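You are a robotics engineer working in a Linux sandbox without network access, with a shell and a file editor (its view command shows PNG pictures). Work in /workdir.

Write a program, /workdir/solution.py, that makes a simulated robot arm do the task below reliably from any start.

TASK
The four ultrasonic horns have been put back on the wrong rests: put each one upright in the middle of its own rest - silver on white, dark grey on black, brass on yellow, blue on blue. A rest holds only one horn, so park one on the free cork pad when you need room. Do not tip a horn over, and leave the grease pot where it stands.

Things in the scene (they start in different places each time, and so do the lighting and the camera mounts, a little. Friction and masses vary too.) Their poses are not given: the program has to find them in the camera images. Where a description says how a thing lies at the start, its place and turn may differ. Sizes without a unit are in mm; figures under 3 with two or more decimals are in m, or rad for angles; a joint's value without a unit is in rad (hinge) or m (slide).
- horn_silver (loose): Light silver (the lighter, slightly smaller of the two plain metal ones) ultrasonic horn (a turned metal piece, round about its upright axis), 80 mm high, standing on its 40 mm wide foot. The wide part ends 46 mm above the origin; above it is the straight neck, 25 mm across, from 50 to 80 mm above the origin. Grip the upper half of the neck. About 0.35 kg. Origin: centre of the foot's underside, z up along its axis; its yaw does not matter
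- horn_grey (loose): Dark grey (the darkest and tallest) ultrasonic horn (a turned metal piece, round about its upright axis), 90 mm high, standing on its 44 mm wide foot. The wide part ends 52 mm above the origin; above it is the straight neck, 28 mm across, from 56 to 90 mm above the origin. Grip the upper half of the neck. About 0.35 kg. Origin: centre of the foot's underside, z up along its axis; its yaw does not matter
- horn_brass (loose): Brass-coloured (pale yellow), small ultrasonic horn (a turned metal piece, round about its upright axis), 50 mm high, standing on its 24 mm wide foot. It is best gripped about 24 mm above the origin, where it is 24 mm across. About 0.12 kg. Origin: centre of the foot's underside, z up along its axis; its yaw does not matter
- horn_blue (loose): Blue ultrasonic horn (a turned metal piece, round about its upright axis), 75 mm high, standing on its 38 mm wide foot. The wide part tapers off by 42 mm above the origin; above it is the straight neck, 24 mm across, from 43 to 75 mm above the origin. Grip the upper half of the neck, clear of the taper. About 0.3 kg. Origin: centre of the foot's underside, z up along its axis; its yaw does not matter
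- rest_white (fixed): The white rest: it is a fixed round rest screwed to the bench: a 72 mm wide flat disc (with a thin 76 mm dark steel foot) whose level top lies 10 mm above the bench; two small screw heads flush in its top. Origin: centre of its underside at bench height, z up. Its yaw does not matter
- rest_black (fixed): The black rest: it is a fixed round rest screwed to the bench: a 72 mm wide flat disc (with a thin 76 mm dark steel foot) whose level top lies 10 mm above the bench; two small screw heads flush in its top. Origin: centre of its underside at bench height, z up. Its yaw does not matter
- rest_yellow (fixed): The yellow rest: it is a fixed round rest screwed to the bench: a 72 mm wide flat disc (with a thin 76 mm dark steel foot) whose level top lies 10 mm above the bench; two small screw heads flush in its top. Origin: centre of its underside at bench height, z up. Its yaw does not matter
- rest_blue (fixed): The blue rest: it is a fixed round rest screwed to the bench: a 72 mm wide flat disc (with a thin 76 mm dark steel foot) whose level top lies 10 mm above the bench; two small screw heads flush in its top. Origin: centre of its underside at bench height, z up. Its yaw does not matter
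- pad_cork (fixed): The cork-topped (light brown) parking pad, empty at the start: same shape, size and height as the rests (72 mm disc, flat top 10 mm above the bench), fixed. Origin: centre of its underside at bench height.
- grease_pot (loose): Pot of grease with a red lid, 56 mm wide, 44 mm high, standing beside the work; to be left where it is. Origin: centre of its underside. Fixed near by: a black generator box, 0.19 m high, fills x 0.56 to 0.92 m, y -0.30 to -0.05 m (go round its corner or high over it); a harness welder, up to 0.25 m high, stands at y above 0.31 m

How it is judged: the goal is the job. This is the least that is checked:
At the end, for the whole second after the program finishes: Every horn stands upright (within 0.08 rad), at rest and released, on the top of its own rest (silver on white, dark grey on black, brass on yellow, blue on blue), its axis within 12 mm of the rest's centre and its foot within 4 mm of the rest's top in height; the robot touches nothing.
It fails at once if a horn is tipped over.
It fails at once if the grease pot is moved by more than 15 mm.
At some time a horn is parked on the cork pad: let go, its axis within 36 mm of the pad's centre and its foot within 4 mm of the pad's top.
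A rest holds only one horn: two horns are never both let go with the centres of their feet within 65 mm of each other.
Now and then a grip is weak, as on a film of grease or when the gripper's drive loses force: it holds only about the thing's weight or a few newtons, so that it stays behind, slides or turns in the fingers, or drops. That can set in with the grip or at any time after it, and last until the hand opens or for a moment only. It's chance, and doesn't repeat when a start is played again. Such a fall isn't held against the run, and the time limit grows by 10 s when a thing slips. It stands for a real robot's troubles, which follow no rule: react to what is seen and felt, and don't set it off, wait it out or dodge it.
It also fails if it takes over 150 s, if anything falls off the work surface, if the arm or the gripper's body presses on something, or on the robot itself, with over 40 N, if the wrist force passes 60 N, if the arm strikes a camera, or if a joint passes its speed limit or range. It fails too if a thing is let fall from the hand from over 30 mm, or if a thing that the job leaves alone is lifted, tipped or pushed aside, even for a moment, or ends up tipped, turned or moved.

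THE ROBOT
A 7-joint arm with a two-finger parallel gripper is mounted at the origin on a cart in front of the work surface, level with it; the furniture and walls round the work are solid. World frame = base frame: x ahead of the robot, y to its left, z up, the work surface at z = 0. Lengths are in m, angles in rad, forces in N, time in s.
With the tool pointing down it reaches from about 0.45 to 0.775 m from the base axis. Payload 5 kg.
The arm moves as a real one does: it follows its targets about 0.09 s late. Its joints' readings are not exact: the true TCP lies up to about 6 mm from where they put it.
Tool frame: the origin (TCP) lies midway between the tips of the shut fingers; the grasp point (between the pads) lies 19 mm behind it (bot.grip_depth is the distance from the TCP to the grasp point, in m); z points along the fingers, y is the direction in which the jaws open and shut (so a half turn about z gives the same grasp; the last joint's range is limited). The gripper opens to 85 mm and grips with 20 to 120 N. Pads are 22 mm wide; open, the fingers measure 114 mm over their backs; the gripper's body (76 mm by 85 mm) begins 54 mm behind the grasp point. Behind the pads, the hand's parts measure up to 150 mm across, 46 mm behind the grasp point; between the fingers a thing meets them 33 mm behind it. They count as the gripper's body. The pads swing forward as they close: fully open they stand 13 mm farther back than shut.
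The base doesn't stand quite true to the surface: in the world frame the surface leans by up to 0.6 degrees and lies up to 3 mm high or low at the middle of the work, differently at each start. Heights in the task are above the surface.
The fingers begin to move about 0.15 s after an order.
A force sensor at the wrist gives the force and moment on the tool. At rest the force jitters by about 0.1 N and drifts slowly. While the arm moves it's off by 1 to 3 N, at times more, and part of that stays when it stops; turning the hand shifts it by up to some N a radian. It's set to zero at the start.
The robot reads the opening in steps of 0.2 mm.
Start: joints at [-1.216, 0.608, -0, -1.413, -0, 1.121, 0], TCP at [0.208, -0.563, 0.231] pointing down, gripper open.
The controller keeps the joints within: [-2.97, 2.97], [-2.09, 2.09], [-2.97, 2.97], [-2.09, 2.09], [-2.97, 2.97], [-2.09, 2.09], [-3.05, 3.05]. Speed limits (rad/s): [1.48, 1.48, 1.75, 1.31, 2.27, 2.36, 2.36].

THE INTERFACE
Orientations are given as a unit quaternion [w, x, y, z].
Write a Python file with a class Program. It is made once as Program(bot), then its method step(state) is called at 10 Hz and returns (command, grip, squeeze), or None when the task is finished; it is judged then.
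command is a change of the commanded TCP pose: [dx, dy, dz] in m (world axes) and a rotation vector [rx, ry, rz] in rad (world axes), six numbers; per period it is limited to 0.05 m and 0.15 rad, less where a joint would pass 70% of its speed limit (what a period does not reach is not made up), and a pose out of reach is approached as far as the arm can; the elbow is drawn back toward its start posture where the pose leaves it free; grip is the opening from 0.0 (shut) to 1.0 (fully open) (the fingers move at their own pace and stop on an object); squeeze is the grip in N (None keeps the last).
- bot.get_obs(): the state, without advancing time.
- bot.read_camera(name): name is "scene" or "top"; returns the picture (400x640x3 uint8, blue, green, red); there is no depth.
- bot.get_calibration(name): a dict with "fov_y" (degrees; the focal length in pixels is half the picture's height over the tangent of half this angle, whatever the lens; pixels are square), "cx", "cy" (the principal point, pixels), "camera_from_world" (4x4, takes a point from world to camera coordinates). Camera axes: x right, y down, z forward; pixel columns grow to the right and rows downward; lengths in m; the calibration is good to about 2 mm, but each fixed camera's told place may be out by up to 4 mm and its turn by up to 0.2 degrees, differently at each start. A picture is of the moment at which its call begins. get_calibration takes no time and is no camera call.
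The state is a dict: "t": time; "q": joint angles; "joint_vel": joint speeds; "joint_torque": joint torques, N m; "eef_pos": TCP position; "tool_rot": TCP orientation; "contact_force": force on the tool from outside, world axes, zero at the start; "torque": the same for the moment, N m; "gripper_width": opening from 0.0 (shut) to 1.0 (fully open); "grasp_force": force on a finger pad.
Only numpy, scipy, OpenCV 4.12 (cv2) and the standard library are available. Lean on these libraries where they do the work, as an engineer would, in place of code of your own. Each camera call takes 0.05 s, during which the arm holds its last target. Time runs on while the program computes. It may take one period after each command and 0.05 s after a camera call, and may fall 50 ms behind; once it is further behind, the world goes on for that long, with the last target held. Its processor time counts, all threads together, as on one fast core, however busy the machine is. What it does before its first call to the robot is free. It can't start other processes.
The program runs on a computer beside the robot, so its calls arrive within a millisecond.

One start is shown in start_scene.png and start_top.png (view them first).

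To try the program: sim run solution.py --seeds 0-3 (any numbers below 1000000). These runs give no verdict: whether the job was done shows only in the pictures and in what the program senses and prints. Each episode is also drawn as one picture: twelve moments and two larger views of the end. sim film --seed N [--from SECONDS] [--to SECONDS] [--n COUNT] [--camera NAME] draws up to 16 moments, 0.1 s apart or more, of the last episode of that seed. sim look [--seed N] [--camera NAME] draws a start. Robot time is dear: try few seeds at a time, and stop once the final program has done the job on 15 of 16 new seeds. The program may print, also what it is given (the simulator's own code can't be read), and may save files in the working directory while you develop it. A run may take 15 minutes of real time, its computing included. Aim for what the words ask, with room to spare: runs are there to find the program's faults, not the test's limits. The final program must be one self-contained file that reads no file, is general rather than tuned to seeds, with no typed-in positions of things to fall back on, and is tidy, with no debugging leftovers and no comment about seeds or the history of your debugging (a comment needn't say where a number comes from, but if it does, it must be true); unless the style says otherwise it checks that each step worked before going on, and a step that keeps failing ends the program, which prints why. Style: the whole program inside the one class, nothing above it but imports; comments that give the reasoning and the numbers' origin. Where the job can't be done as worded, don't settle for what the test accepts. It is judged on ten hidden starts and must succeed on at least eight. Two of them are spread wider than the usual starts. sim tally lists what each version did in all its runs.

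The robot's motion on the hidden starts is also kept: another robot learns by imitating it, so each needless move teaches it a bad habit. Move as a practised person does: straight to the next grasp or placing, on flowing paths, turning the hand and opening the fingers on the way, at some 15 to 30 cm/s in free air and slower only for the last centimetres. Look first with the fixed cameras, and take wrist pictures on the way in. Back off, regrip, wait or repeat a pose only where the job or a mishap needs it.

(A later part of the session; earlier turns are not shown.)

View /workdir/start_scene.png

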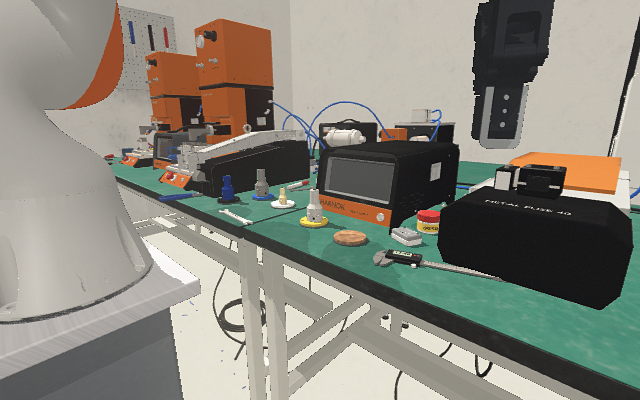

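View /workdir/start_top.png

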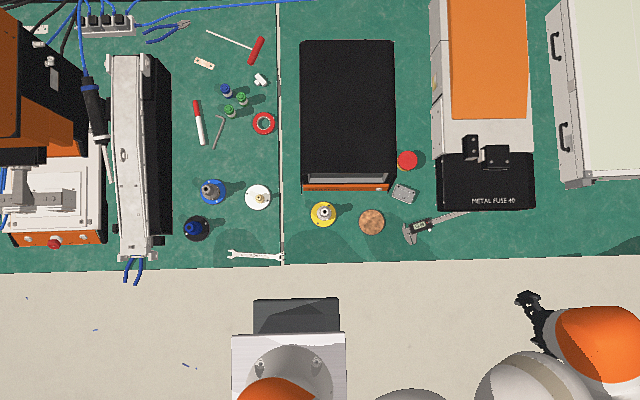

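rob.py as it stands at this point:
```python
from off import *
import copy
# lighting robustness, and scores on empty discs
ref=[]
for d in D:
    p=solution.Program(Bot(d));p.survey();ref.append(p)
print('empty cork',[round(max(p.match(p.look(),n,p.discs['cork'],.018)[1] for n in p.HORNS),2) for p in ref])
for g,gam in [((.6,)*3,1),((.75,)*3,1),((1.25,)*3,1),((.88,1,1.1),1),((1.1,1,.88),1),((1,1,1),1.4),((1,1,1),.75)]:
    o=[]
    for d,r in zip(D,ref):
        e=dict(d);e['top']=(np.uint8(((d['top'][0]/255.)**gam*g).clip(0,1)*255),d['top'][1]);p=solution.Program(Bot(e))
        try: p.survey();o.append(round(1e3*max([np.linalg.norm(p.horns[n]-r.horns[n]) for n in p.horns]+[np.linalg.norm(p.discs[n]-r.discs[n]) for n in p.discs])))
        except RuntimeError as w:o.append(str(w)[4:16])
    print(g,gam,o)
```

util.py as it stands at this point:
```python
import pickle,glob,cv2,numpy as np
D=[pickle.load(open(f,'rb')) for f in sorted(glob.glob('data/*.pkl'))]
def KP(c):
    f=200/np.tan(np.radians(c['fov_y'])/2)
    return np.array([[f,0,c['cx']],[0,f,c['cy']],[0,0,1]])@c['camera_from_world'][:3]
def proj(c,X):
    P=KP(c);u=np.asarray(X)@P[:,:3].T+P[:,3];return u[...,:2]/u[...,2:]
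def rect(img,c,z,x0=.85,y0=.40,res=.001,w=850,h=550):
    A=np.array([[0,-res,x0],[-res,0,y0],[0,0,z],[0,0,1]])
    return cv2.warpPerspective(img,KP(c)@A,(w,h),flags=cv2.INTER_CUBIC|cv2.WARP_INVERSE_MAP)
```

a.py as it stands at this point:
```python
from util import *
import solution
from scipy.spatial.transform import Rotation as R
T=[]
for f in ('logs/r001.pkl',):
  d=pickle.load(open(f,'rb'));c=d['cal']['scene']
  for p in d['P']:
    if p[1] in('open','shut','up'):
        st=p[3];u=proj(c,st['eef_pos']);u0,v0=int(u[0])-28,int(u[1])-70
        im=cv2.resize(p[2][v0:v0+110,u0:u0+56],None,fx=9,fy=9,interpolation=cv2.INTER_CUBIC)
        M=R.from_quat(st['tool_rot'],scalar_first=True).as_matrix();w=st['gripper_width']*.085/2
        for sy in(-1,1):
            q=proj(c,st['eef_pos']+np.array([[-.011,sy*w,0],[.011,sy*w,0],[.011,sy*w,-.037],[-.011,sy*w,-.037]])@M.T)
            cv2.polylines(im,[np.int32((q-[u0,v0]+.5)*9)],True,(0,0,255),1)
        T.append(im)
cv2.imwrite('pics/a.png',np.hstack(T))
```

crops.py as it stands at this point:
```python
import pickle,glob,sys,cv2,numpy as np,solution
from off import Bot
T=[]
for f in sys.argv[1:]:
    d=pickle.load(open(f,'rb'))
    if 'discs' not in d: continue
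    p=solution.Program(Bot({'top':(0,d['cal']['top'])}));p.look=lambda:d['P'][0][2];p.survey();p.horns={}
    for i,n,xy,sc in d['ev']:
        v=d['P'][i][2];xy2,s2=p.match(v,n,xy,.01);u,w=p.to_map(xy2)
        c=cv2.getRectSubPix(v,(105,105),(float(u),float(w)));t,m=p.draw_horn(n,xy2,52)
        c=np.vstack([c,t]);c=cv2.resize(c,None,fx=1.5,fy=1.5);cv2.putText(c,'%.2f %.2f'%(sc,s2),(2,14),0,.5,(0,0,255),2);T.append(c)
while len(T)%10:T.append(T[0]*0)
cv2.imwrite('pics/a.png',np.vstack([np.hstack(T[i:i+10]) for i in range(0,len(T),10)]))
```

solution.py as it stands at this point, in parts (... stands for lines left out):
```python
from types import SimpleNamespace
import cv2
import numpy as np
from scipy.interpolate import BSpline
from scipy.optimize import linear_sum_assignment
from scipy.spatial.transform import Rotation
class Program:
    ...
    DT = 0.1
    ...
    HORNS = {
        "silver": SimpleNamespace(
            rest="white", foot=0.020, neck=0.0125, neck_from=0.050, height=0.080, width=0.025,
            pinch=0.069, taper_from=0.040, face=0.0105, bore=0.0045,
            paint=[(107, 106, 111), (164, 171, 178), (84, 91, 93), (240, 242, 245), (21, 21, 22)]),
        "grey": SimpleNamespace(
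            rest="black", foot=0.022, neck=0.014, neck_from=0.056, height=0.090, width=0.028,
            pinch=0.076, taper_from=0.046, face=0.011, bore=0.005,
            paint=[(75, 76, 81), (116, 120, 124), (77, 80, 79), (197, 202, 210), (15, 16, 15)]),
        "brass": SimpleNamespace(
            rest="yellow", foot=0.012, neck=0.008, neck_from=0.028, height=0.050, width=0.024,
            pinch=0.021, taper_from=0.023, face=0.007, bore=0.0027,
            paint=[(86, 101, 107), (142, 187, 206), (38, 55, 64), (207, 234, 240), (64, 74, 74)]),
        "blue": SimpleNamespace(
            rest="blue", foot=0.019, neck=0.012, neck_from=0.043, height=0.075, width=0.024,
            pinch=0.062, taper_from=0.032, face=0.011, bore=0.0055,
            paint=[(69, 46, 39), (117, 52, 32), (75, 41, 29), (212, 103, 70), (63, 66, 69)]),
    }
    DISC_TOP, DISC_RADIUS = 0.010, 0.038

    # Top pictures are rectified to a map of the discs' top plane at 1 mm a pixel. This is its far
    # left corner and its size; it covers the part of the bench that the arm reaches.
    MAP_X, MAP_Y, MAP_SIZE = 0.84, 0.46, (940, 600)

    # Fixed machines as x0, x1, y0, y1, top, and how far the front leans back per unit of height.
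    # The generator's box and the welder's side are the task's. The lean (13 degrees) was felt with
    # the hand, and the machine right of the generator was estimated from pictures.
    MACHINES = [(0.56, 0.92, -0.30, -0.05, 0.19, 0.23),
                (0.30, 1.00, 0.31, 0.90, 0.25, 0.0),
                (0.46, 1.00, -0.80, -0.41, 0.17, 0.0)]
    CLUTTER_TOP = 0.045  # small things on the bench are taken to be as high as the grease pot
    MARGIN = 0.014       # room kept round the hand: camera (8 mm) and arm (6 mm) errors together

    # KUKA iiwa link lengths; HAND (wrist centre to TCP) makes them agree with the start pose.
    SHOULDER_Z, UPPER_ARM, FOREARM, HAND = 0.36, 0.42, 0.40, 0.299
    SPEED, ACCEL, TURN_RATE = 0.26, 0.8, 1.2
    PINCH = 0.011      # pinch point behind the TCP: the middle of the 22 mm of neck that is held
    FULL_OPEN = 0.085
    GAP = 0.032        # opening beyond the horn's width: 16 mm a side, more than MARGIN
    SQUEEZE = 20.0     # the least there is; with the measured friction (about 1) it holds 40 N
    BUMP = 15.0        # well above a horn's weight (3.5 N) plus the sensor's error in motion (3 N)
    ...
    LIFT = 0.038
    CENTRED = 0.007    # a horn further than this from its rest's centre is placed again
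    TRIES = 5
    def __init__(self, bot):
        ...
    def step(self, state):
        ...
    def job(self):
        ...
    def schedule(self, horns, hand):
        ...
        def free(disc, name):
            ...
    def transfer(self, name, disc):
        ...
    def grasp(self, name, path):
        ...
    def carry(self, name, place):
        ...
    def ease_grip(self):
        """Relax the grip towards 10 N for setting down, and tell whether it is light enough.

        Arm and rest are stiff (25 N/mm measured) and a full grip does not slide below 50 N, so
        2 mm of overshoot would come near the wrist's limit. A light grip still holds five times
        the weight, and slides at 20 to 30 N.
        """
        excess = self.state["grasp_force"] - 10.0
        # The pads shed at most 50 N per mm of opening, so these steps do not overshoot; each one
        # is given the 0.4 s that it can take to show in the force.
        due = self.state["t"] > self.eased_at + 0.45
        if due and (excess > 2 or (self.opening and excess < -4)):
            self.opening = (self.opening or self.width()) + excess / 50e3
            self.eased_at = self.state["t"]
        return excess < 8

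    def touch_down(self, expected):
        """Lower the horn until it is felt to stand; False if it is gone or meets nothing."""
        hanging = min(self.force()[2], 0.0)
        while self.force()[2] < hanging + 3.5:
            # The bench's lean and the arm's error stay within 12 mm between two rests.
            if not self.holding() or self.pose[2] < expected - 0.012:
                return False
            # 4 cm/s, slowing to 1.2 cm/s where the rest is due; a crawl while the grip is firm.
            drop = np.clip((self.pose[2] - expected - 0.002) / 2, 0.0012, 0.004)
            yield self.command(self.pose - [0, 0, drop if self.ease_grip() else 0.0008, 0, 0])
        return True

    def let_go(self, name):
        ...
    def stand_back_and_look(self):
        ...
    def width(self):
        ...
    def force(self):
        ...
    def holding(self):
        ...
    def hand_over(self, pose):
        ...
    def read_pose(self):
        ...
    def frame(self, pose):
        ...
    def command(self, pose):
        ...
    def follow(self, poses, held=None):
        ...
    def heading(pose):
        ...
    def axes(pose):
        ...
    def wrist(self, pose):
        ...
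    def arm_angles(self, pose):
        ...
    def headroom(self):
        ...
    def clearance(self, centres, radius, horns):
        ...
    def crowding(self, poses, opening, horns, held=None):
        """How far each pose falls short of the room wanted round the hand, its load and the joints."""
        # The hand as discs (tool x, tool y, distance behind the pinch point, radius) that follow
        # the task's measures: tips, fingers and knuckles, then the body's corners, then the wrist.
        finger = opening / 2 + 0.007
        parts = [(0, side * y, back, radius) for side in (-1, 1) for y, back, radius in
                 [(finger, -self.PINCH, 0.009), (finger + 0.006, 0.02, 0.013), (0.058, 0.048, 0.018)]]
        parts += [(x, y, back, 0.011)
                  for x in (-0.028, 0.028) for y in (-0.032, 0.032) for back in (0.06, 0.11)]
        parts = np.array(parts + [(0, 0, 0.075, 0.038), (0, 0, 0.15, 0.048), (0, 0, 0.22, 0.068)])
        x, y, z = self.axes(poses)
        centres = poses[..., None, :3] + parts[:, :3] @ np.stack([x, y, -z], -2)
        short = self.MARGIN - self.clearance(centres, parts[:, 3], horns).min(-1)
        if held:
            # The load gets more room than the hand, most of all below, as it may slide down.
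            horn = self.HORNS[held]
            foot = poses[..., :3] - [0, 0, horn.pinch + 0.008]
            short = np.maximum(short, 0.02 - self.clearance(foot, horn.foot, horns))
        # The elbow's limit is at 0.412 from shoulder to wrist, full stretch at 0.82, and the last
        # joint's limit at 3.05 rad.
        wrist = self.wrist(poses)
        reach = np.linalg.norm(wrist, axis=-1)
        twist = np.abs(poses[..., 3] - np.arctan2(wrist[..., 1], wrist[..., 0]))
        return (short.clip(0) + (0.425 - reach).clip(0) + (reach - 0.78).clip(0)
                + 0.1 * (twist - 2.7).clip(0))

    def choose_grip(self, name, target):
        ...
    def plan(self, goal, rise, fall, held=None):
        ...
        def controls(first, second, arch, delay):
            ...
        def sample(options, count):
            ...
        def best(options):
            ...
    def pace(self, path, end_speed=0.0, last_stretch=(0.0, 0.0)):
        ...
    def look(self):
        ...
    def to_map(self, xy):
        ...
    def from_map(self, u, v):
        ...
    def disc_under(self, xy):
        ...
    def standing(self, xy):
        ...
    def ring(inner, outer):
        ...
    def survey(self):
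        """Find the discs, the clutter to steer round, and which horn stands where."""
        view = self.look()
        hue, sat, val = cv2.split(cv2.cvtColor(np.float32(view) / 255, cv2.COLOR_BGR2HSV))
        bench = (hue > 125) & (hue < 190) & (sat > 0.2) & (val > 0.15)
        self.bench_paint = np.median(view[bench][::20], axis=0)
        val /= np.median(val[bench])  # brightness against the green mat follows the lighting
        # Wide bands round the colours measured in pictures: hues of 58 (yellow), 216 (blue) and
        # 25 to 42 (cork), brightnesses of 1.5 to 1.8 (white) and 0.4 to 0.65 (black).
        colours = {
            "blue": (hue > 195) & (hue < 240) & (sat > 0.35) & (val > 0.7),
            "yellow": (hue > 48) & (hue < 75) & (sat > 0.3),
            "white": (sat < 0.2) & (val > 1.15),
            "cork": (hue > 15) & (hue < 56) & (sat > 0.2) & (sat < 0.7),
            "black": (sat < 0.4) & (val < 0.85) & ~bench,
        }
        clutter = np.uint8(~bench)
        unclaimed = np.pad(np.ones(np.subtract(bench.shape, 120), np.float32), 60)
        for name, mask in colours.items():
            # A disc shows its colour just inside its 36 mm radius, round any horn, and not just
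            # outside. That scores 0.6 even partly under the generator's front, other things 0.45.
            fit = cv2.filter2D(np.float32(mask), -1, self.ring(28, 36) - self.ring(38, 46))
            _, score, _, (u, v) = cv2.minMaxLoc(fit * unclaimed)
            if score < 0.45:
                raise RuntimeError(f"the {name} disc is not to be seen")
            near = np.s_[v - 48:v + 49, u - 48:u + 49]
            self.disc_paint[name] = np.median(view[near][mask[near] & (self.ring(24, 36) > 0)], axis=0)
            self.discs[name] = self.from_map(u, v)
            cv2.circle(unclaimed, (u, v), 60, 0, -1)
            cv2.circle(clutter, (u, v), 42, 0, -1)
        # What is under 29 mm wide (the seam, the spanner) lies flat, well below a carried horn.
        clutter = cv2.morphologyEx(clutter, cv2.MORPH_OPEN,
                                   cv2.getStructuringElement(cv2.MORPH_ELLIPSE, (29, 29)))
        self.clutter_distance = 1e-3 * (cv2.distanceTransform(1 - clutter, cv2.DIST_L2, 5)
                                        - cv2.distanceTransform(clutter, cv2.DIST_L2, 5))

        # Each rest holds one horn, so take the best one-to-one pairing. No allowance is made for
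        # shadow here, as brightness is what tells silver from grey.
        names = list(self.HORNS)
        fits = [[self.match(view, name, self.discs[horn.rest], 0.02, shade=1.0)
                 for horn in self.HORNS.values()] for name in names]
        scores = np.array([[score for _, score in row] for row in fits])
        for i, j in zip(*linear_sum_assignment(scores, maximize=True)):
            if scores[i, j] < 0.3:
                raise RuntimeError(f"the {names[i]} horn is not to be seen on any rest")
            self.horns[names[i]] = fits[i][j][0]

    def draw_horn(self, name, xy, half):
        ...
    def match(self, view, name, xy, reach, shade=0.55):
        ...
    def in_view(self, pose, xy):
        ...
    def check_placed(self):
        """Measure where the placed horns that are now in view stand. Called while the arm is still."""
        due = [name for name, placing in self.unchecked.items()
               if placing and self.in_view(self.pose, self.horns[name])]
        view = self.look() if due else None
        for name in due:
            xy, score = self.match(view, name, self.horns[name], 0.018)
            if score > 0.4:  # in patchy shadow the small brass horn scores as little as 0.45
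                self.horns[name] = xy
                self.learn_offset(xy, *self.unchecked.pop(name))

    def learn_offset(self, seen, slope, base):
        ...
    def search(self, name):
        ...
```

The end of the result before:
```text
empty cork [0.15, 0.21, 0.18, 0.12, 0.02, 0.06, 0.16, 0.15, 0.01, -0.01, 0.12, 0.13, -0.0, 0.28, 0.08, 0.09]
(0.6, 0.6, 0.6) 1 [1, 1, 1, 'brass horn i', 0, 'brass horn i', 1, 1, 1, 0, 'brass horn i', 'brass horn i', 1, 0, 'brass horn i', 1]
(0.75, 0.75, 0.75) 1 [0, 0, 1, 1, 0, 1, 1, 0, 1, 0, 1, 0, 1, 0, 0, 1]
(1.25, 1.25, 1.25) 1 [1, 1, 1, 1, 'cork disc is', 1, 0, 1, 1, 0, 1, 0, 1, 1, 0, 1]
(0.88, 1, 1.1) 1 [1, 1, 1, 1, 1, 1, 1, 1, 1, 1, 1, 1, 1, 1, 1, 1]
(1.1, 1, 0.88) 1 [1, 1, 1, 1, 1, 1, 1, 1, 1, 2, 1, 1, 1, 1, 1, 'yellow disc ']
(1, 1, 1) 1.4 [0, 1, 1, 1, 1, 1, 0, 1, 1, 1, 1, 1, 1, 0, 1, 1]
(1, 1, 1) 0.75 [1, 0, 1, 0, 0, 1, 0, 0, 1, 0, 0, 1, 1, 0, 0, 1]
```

```bash
cd /workdir; python3 - <<'E'
s=open('solution.py').read()
s=s.replace('(hue > 48) & (hue < 75) & (sat > 0.3)','(hue > 44) & (hue < 75) & (sat > 0.25)').replace('(hue > 15) & (hue < 56)','(hue > 15) & (hue < 62)')
s=s.replace('''            fit = cv2.filter2D(np.float32(mask), -1, self.ring(28, 36) - self.ring(38, 46))
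''','''            kernel = self.ring(28, 36) - self.ring(38, 46)
            if name == "yellow":  # brightly lit cork is yellowish too, but has no horn in its middle
                kernel -= 0.4 * self.ring(0, 14)
            fit = cv2.filter2D(np.float32(mask), -1, kernel)
''').replace("if scores[i, j] < 0.3:","if scores[i, j] < 0.2:")
open('solution.py','w').write(s)
E
python3 rob.py; cat solution.py devtail.py > dev.py; sim run dev.py --seeds 10-15 | grep -v drawn
```

```text
empty cork [0.15, 0.21, 0.18, 0.12, 0.02, 0.06, 0.16, 0.15, 0.01, -0.01, 0.12, 0.13, -0.0, 0.28, 0.08, 0.09]
(0.6, 0.6, 0.6) 1 [1, 1, 1, 1, 0, 1, 1, 1, 1, 0, 1, 'brass horn i', 1, 0, 1, 1]
(0.75, 0.75, 0.75) 1 [0, 0, 0, 1, 0, 1, 1, 0, 1, 0, 1, 0, 1, 1, 0, 1]
(1.25, 1.25, 1.25) 1 [1, 1, 1, 1, 1, 1, 0, 0, 1, 0, 1, 1, 1, 1, 0, 1]
(0.88, 1, 1.1) 1 [1, 1, 1, 1, 1, 1, 1, 1, 1, 0, 1, 1, 1, 1, 1, 1]
(1.1, 1, 0.88) 1 [1, 1, 1, 1, 1, 1, 1, 1, 1, 2, 1, 1, 1, 0, 1, 'yellow disc ']
(1, 1, 1) 1.4 [0, 1, 1, 1, 1, 1, 0, 1, 1, 1, 1, 1, 1, 1, 1, 1]
(1, 1, 1) 0.75 [1, 0, 1, 0, 0, 1, 0, 0, 1, 0, 0, 1, 1, 0, 0, 1]
seed 10: ran (36.81 s, 0.36 s of it while the program computed)
  peaks (forces smoothed over 0.04 s; joint_speed as a share of its limit): {'wrist_N': 35.52, 'joint_speed': 0.57}
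  printed:
    logs/r80597.pkl
    t3.2 grasp brass True w22.4 g22 fz4 [ 0.46 -0.24] [-70.   0.] | t5.5 down True dz -1.5 g14 fz31
        t8.1 see brass score 0.57 off [2. 0.] e [0. 0.]
    t8.6 grasp silver True w22.9 g20 fz3 [0.47 0.26] [-90.  -5.] | t12.3 down True dz -2.7 g13 fz10
    t14.6 grasp brass True w22.4 g23 fz5 [ 0.43 -0.1 ] [-90. -10.] | t17.5 down True dz -0.3 g15 fz33
        t17.7 see silver score 0.82 off [ 0. -1.] e [1.4 0.5]
    t19.9 grasp blue True w23.3 g22 fz1 [0.62 0.24] [-90.   0.] | t23.2 down True dz -2.7 g11 fz16
        t23.4 see brass score 0.65 off [-1.  2.] e [1.4 0.5]
        t25.6 see blue score 0.81 off [0. 0.] e [1.1 0.8]
    t26.0 grasp grey True w25.1 g20 fz4 [0.61 0.12] [-90.   0.] | t28.1 down True dz -0.3 g13 fz13
        t30.8 see grey score 0.77 off [0. 0.] e [1.2 0.7]
    t31.3 grasp blue True w23.3 g21 fz5 [ 0.43 -0.1 ] [-90.   0.] | t34.0 down True dz -0.3 g12 fz16
        t35.5 see blue score 0.84 off [0. 1.] e [1.2 0.7]
    Every horn stands in the middle of its own rest.
seed 11: ran (32.22 s, 0.37 s of it while the program computed)
  peaks (forces smoothed over 0.04 s; joint_speed as a share of its limit): {'wrist_N': 32.34, 'joint_speed': 0.58}
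  printed:
    logs/r77320.pkl
    t3.2 grasp blue True w23.1 g21 fz6 [ 0.42 -0.2 ] [-70.   0.] | t6.1 down True dz -1.5 g14 fz29
    t8.2 grasp grey True w24.7 g20 fz4 [0.65 0.13] [-70.   0.] | t11.6 down True dz -2.7 g14 fz28
        t11.8 see blue score 0.85 off [-5. -1.] e [0. 0.]
        t14.1 see grey score 0.82 off [1. 0.] e [-3.8 -1.4]
    t14.5 grasp blue True w23.1 g21 fz2 [0.56 0.08] [-70.   0.] | t16.3 down True dz 3.3 g13 fz17
        t18.1 see blue score 0.80 off [-2.  0.] e [-3.4 -1.2]
    t18.6 grasp silver True w21.8 g20 fz5 [0.52 0.18] [-70.   0.] | t20.5 down True dz -0.1 g14 fz6
    t22.7 grasp brass True w22.4 g21 fz6 [0.45 0.02] [-70.   0.] | t25.0 down True dz -1.5 g15 fz29
    t27.1 grasp silver True w21.8 g20 fz4 [0.56 0.08] [-70.   0.] | t29.3 down True dz -2.5 g15 fz28
        t30.9 see brass score 0.76 off [-1.  0.] e [-4.  -1.4]
        t30.9 see silver score 0.77 off [0. 0.] e [-4.2 -1.5]
    Every horn stands in the middle of its own rest.
seed 12: ran (36.46 s, 0.36 s of it while the program computed)
  peaks (forces smoothed over 0.04 s; joint_speed as a share of its limit): {'wrist_N': 36.13, 'joint_speed': 0.7}
  printed:
    logs/r94688.pkl
    t3.6 grasp silver True w22.2 g19 fz5 [ 0.52 -0.11] [-30.   0.] | t6.2 down True dz -1.3 g15 fz26
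        t9.5 see silver score 0.87 off [2. 3.] e [0. 0.]
    t10.0 grasp brass True w22.4 g23 fz4 [0.4  0.26] [120.  20.] | t13.3 down True dz 0.9 g15 fz32
        t15.6 see brass score 0.70 off [-2.  2.] e [1.4 2.5]
    t16.0 grasp silver True w23.1 g21 fz4 [0.62 0.11] [-50. -10.] | t19.4 down True dz -7.5 g13 fz16
    t21.6 grasp blue True w23.1 g22 fz2 [0.52 0.19] [-90.   0.] | t23.7 down True dz -0.3 g15 fz32
        t25.7 see silver score 0.82 off [2. 0.] e [0.7 3.6]
        t25.7 see blue score 0.87 off [-1.  0.] e [1.2 3.7]
    t26.2 grasp grey True w24.9 g20 fz6 [ 0.46 -0.01] [-90.   0.] | t28.7 down True dz -1.5 g15 fz31
    t30.9 grasp blue True w23.1 g22 fz1 [0.62 0.1 ] [-90.   0.] | t33.5 down True dz -2.7 g13 fz14
        t33.7 see grey score 0.88 off [ 0. -1.] e [1.1 3.7]
        t35.1 see blue score 0.88 off [0. 0.] e [1.1 3.7]
    Every horn stands in the middle of its own rest.
seed 13: ran (29.61 s, 0.41 s of it while the program computed)
  peaks (forces smoothed over 0.04 s; joint_speed as a share of its limit): {'wrist_N': 39.34, 'joint_speed': 0.55}
  printed:
    logs/r58315.pkl
    t3.2 grasp silver True w22.0 g20 fz3 [ 0.44 -0.25] [-70.   0.] | t6.6 down True dz -0.3 g16 fz29
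        t8.8 see silver score 0.88 off [0. 1.] e [0. 0.]
    t9.2 grasp blue True w23.3 g21 fz3 [ 0.52 -0.02] [-70.   0.] | t11.8 down True dz -1.5 g11 fz25
        t14.5 see blue score 0.82 off [3. 1.] e [0.3 0.1]
    t15.0 grasp grey True w24.9 g20 fz3 [0.56 0.12] [-70.   0.] | t17.3 down True dz -1.5 g14 fz17
        t19.5 see grey score 0.89 off [1. 0.] e [1.6 0.6]
    t19.9 grasp brass True w22.2 g22 fz1 [0.66 0.14] [-70.   0.] | t22.1 down True dz -1.5 g14 fz21
        t23.9 see brass score 0.66 off [1. 0.] e [1.8 0.7]
    t24.4 grasp silver True w22.2 g19 fz3 [0.48 0.23] [-70.   0.] | t26.8 down True dz -1.3 g13 fz10
        t28.3 see silver score 0.83 off [-1.  0.] e [2.1 0.7]
    Every horn stands in the middle of its own rest.
seed 14: ran (32.07 s, 0.53 s of it while the program computed)
  peaks (forces smoothed over 0.04 s; joint_speed as a share of its limit): {'wrist_N': 39.16, 'joint_speed': 0.55}
  printed:
    logs/r58376.pkl
    t5.2 grasp silver True w22.9 g20 fz3 [0.62 0.26] [-80.  -5.] | t8.4 down True dz -1.5 g13 fz15
        t10.6 see silver score 0.68 off [ 1. -1.] e [0. 0.]
    t11.0 grasp blue True w23.3 g22 fz2 [0.61 0.08] [-80.  -5.] | t13.4 down True dz -1.5 g12 fz15
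    t15.8 grasp grey True w24.9 g20 fz5 [0.47 0.19] [-80.   0.] | t18.0 down True dz 0.9 g13 fz11
        t20.8 see blue score 0.75 off [-1.  0.] e [0.6 0.1]
        t20.8 see grey score 0.81 off [-2.  0.] e [0.2 0. ]
    t21.3 grasp brass True w22.2 g22 fz5 [ 0.53 -0.18] [ 0. 10.] | t24.6 down True dz -3.9 g14 fz31
        t27.0 see brass score 0.42 off [-3.  6.] e [-0.3 -0. ]
    t27.4 grasp silver True w23.1 g20 fz3 [ 0.45 -0.11] [0. 0.] | t29.2 down True dz 3.3 g17 fz32
        t30.7 see silver score 0.67 off [-1.  2.] e [-1.   4.7]
    Every horn stands in the middle of its own rest.
seed 15: ran (32.92 s, 0.37 s of it while the program computed)
  peaks (forces smoothed over 0.04 s; joint_speed as a share of its limit): {'wrist_N': 33.35, 'joint_speed': 0.57}
  printed:
    logs/r64205.pkl
    t3.3 grasp grey True w24.7 g21 fz2 [ 0.45 -0.19] [-70.   0.] | t5.6 down True dz 0.9 g15 fz20
    t7.9 grasp brass True w22.0 g22 fz4 [0.64 0.09] [-70.   0.] | t11.4 down True dz -5.1 g16 fz34
        t11.6 see grey score 0.80 off [1. 1.] e [0. 0.]
        t13.7 see brass score 0.66 off [ 0. -1.] e [1.  0.4]
    t14.1 grasp grey True w24.9 g20 fz5 [0.55 0.01] [-70.   0.] | t16.2 down True dz -0.3 g14 fz26
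    t18.3 grasp silver True w22.9 g21 fz3 [0.62 0.19] [-70.   0.] | t20.9 down True dz -3.9 g14 fz28
        t22.8 see grey score 0.85 off [0. 0.] e [0.8 0.3]
        t22.8 see silver score 0.78 off [0. 0.] e [0.8 0.3]
    t23.3 grasp blue True w23.3 g21 fz4 [0.5  0.18] [-70.   0.] | t25.4 down True dz -0.3 g11 fz21
    t27.8 grasp silver True w22.6 g20 fz4 [0.55 0.01] [-70.   0.] | t30.1 down True dz -0.3 g14 fz28
        t31.6 see blue score 0.79 off [0. 1.] e [0.8 0.3]
        t31.6 see silver score 0.77 off [-0. -0.] e [0.8 0.3]
    Every horn stands in the middle of its own rest.
6 run
```

```bash
cd /workdir; cat > k.py <<'E'
import pickle,glob,numpy as np,collections
K=collections.defaultdict(list)
for f in [80597,77320,94688,58315,58376,64205]:
    L=pickle.load(open(f'logs/r{f}.pkl','rb'))['L']
    for i in range(1,len(L)-6):
        if L[i-1]['open']==0 and 0<L[i]['open']<.03:
            g0=L[i]['grasp_force'];w=L[i]['gripper_width']*85
            j=i
            while L[j]['open']<.03:j+=1
            K[(round(L[i]['pose'][2]*0+w,1))].append(' '.join('%.0f'%l['grasp_force'] for l in L[i:j+1])+' F%.0f'%max(l['contact_force'][2] for l in L[i:j+3]))
for k in sorted(K):print(k,*K[k],sep='\n    ')
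E
python3 k.py; cat > a.py <<'E'
from util import *
T=[]
for i in (0,12):
  row=[]
  for cam,box in(('scene',(120,110,340,230)),('top',(60,40,280,290))):
    im=D[i][cam][0];c=D[i][cam][1];x0,y0,x1,y1=box;k=4 if cam=='scene' else 480/250
    im=cv2.resize(im[y0:y1,x0:x1],None,fx=k,fy=k,interpolation=cv2.INTER_CUBIC)
    for (xa,y,z),col in(((.42,.31,.13),(0,0,255)),((.42,.33,.25),(0,255,255))):
        q=(proj(c,[[xa,y,0],[xa,y,z],[.9,y,z],[.9,y,0]])-[x0,y0]+.5)*k
        cv2.polylines(im,[np.int32(q)],True,col,1)
    row.append(im)
  T.append(np.hstack(row))
cv2.imwrite('pics/b.png',np.vstack(T))
E
python3 a.py; python3 crops.py logs/r58376.pkl logs/r80597.pkl
```

View /workdir/pics/b.png

View /workdir/pics/a.png

```text
21.8
    20 20 20 17 14 14 14 13 13 13 13 14 F22
    20 20 20 18 15 15 15 14 14 14 14 14 12 15 F32
22.0
    20 20 20 18 16 16 16 14 14 14 14 14 16 F39
    21 21 21 19 17 17 17 14 14 14 14 14 13 13 13 13 16 F34
22.2
    20 20 20 17 15 15 15 13 13 13 13 13 15 F31
    22 22 22 20 16 16 16 14 14 14 14 14 12 14 F33
    20 20 20 17 15 15 15 13 13 13 13 13 13 F19
    22 22 22 19 14 14 14 13 13 13 13 13 12 12 12 14 F32
22.4
    22 22 22 21 14 14 14 12 12 12 12 12 12 14 F35
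    22 22 22 21 13 13 13 12 12 12 12 12 15 F34
    21 21 21 21 16 16 16 14 14 14 14 14 13 15 F30
    20 20 20 20 13 13 13 12 12 12 12 15 F32
    20 20 20 20 15 15 15 13 13 17 F38
22.6
    20 20 20 20 14 14 14 12 12 12 12 12 14 F30
22.9
    20 20 20 20 14 14 14 12 12 12 12 12 12 12 13 F27
    20 20 20 20 12 12 12 12 12 12 12 12 12 13 F33
    20 20 20 20 12 12 12 11 11 11 11 11 11 11 11 14 F32
23.1
    20 20 20 20 14 14 14 12 12 12 12 12 12 14 F30
    21 21 21 21 12 12 12 12 12 13 F25
    21 21 21 21 13 13 13 12 12 12 12 12 12 12 12 12 12 12 13 F23
    22 22 22 22 14 14 14 12 12 12 12 12 15 F32
    22 22 22 22 15 15 15 12 12 12 12 12 12 12 13 F30
    21 21 21 21 15 15 15 12 12 12 12 12 11 12 F25
23.3
    22 22 22 22 9 9 9 9 9 9 9 9 9 9 11 F23
    20 20 20 20 10 10 10 10 10 10 10 10 12 F30
    20 20 20 20 9 9 9 9 9 9 9 9 9 11 F25
    20 20 20 20 9 9 9 9 9 9 9 9 11 F24
24.7
    20 20 20 20 15 15 15 13 13 13 13 13 12 12 14 F30
    20 20 20 20 16 16 16 13 13 13 13 15 F29
24.9
    20 20 20 20 15 15 15 13 13 13 13 13 12 15 F36
    20 20 20 20 16 16 16 14 14 14 14 14 12 14 F34
    20 20 20 20 13 13 13 12 12 12 12 13 F24
    20 20 20 20 14 14 14 13 13 13 13 13 14 F28
25.1
    20 20 20 20 14 14 14 13 13 13 13 13 13 F24
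```

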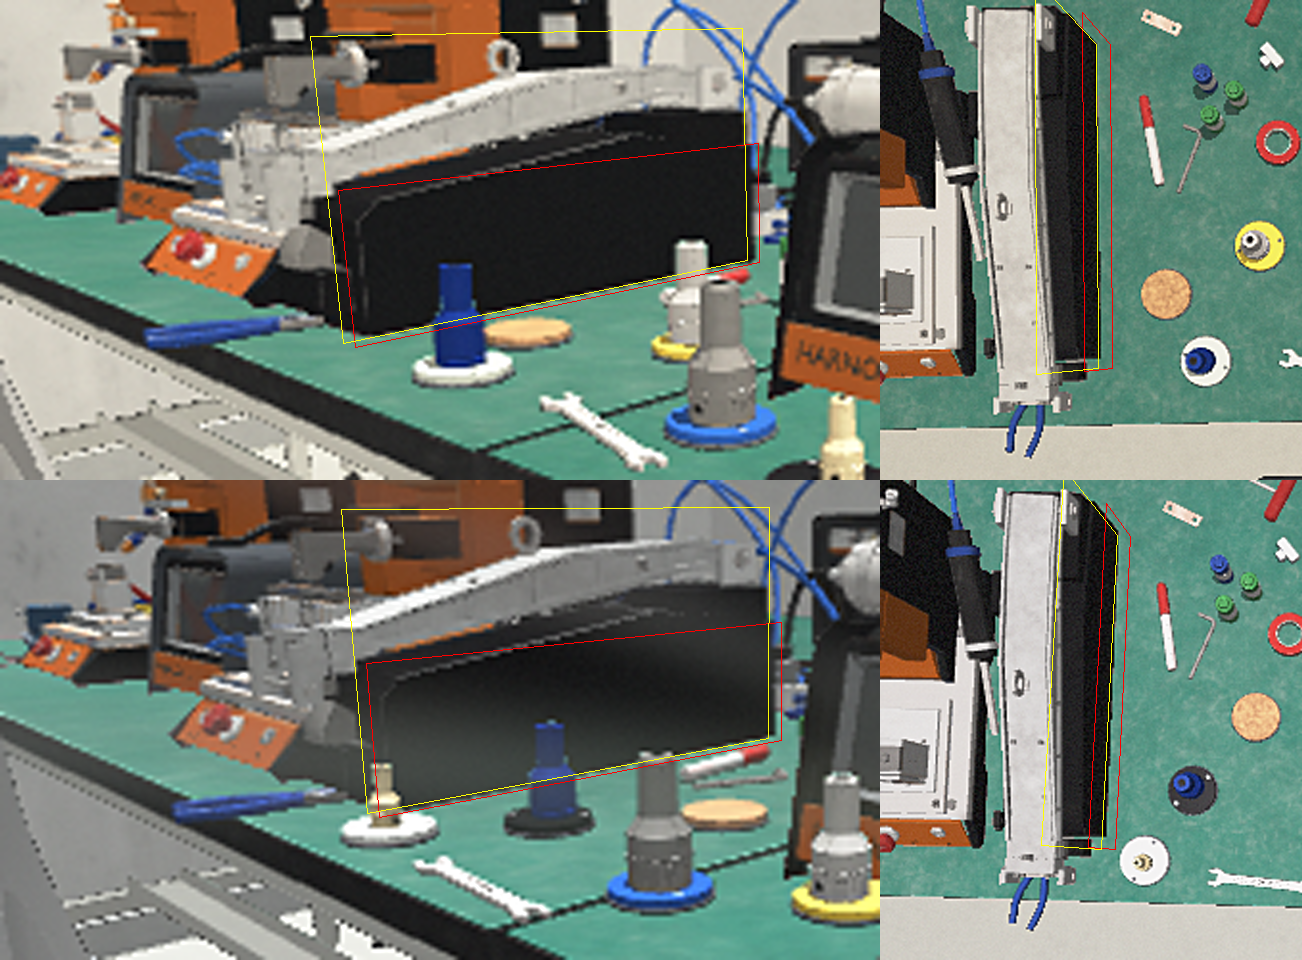

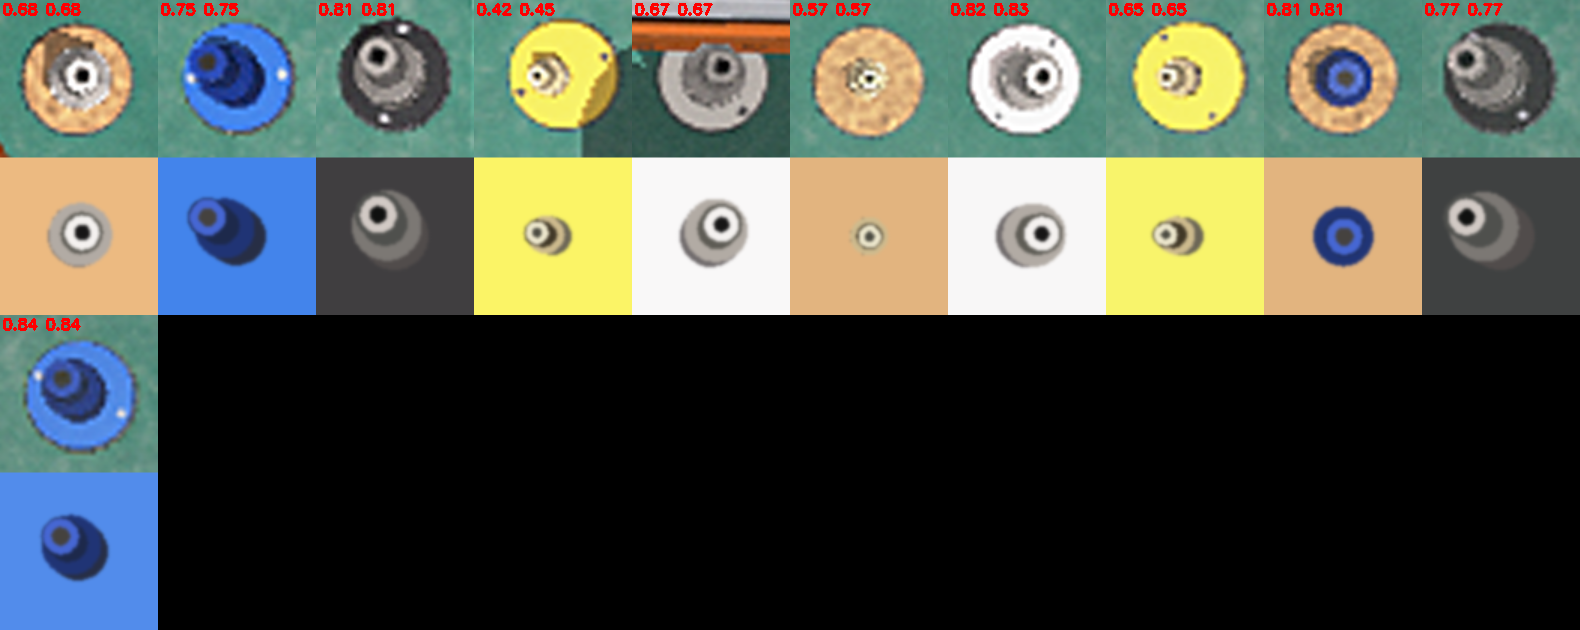

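```bash
cd /workdir; python3 - <<'E'
s=open('solution.py').read()
s=s.replace('''    # The generator's box and the welder's side are the task's. The lean (13 degrees) was felt with
    # the hand, and the machine right of the generator was estimated from pictures.
''','''    # The generator's box and the welder's bounds are the task's. The lean (13 degrees) was felt
    # with the hand. Pictures show that the welder's upper part stands further back, and give the
    # machine right of the generator.
''').replace('''                (0.30, 1.00, 0.31, 0.90, 0.25, 0.0),
''','''                (0.30, 1.00, 0.31, 0.90, 0.16, 0.0),
                (0.30, 1.00, 0.335, 0.90, 0.25, 0.0),
''')
s=s.replace('''        parts += [(x, y, back, 0.011)
                  for x in (-0.028, 0.028) for y in (-0.032, 0.032) for back in (0.06, 0.11)]
''','''        parts += [(side * x, y, back, 0.011) for side in (-1, 1) for y in (-0.032, 0.032)
                  for x, back in [(0.02, 0.06), (0.028, 0.11)]]
''').replace('''        # the task's measures: tips, fingers and knuckles, then the body's corners, then the wrist.
''','''        # the task's measures: tips, fingers and knuckles, then the body's corners (pictures show it
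        # thinner at its lower end), then coupling and wrist.
''').replace("[(0, 0, 0.075, 0.038), (0, 0, 0.15, 0.048)","[(0, 0, 0.075, 0.031), (0, 0, 0.15, 0.048)")
s=s.replace('''        excess = self.state["grasp_force"] - 10.0
        # The pads shed at most 50 N per mm of opening, so these steps do not overshoot; each one
        # is given the 0.4 s that it can take to show in the force.
''','''        excess = self.state["grasp_force"] - 9.0
        # Measured, the pads shed up to 55 N per mm in the first step (the width's 0.2 mm steps add
        # to that one) and 25 N per mm after it. A step takes up to 0.4 s to show in the force.
''').replace('''            self.opening = (self.opening or self.width()) + excess / 50e3
''','''            self.opening = self.opening + excess / 28e3 if self.opening else self.width() + excess / 55e3
''').replace("towards 10 N","towards 9 N").replace("return excess < 8","return excess < 9").replace("and slides at 20 to 30 N","and slides at about 25 N").replace("(self.opening and excess < -4)","(self.opening and excess < -3)")
s=s.replace("stay within 12 mm between","stay within 15 mm between").replace("expected - 0.012","expected - 0.015")
s=s.replace("if score > 0.4:  # in patchy shadow the small brass horn scores as little as 0.45","if score > 0.35:  # the small brass horn can score as little as 0.42, empty cork 0.28")
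open('solution.py','w').write(s)
E
cat > t3.py <<'E'
_B2=Program
class Program(_B2):
    n=0;inj=0;g=None
    def follow(s,poses,held=None):
        if held:
            s.n+=1;s.k=0;s.held=held;s.N=len(poses);s.mode={1:'stay',3:'slide',4:'drop',6:'slide'}.get(s.n)
            print('[inject %s]'%s.mode,end=' ')
        r=yield from super().follow(poses,held)
        if held: s.mode=None
        return r
    mode=None
    def carry(s,name,place):
        s.LIFT=.014 if s.n==3 else .038
        return (yield from super().carry(name,place))
    def command(s,pose):
        c,g,q=super().command(pose)
        if s.mode:
            s.k+=1
            if s.mode=='stay' and s.k<=4: g=(s.held+.003)/.085
            if s.mode=='drop' and 4<=s.k<=7: g=(s.held+.003)/.085
            if s.mode=='slide' and 5<=s.k<=10: g=(s.held+(.0 if s.k<10 else .0022))/.085
        return c,g,q
E
cat > t4.py <<'E'
_B2=Program
class Program(_B2):
    def job(s):
        s.read_pose();s.survey();s.opening=.056
        xs=np.arange(.44,.68,.02)
        P=np.array([[[x,y,.035,-1.57,0] for y in (.24,.25)] for x in xs])
        s.MARGIN=.008;c=s.crowding(P,.056,list(s.horns)).sum(1);print(c)
        ok=xs[c==0]
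        for x in {ok[0],ok[-1]}:
            for p in s.pace(s.plan(np.array([x,.25,.035,-1.57,0]),.1 if s.pose[2]<.1 else 0,.1)): yield s.command(p)
            for _ in range(3): yield s.command(s.pose)
            f0=s.force()[1]
            while s.force()[1]-f0>-4 and s.pose[1]<.31: yield s.command(s.pose+[0,.001,0,0,0])
            print('contact',s.state['eef_pos'],s.force(),s.state['torque'])
            for p in s.pace(np.linspace(s.pose,[x,.25,.035,-1.57,0],30)): yield s.command(p)
E
cat solution.py devtail.py t4.py > dev.py; sim run dev.py --seeds 13 | grep -v drawn
cat solution.py devtail.py t3.py > dev.py; sim run dev.py --seeds 1-3 | grep -v drawn
```

```text
seed 13: ran (18.84 s, 0.39 s of it while the program computed)
  peaks (forces smoothed over 0.04 s; joint_speed as a share of its limit): {'wrist_N': 10.71, 'joint_speed': 0.58}
  printed:
    logs/r58315.pkl
    [0. 0. 0. 0. 0. 0. 0. 0. 0. 0. 0. 0. 0.]
    contact [0.43996417 0.2989127  0.02396595] [ 0.43088769 -9.22521789  2.54861292] [-1.08978792  0.0116388  -0.20059263]
    contact [0.68018915 0.28895205 0.02423565] [-1.040811   -7.36267846  8.03000699] [-0.38295208  0.09972637 -0.02498119]
1 run
seed 1: ran (19.79 s, 0.69 s of it while the program computed)
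  peaks (forces smoothed over 0.04 s; joint_speed as a share of its limit): {'wrist_N': 24.65, 'joint_speed': 0.47}
  printed:
    logs/r71793.pkl
    t3.3 grasp brass True w22.4 g22 fz3 [ 0.43 -0.2 ] [-70.   0.] [inject stay] 4.1 s: no sound hold on the brass horn
        t5.6 see brass score 0.80 off [0. 1.] e [0. 0.]
    t7.5 grasp brass True w22.4 g22 fz4 [ 0.43 -0.2 ] [-70.   0.] [inject None] | t10.9 down True dz -1.5 g12 fz12
        t13.3 see brass score 0.61 off [0. 1.] e [0. 0.]
    t13.7 grasp grey True w24.9 g19 fz6 [ 0.47 -0.07] [-70.   0.] [inject slide] 14.2 s: no sound hold on the grey horn
    t15.5 grasp grey True w24.7 g20 fz4 [ 0.47 -0.07] [-70.   0.] [inject drop] 16.6 s: no sound hold on the grey horn
        t18.2 see grey score 0.32 off [3. 0.] e [0.3 0.1]
    Stopped: the grey horn is not to be seen upright near where it left the hand
seed 2: stopped at 7.31 s: the force at the wrist passed 60 N (7.31 s, 0.38 s of it while the program computed)
  peaks (forces smoothed over 0.04 s; joint_speed as a share of its limit): {'wrist_N': 60.7, 'joint_speed': 0.51}
  printed:
    logs/r59056.pkl
    t5.1 grasp brass True w22.9 g21 fz3 [0.61 0.24] [-70.   0.] [inject stay] 5.9 s: the brass horn has shifted in the fingers
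    [inject None] | t7.2 down True dz 33.0 g24 fz39
seed 3: ran (7.24 s, 0.54 s of it while the program computed)
  peaks (forces smoothed over 0.04 s; joint_speed as a share of its limit): {'wrist_N': 4.37, 'joint_speed': 0.32}
  printed:
    logs/r66600.pkl
    t3.3 grasp brass True w22.0 g22 fz4 [ 0.47 -0.24] [-70.   0.] [inject stay] 4.1 s: no sound hold on the brass horn
        t5.7 see brass score 0.28 off [0. 1.] e [0. 0.]
    Stopped: the brass horn is not to be seen upright near where it left the hand
3 run
```

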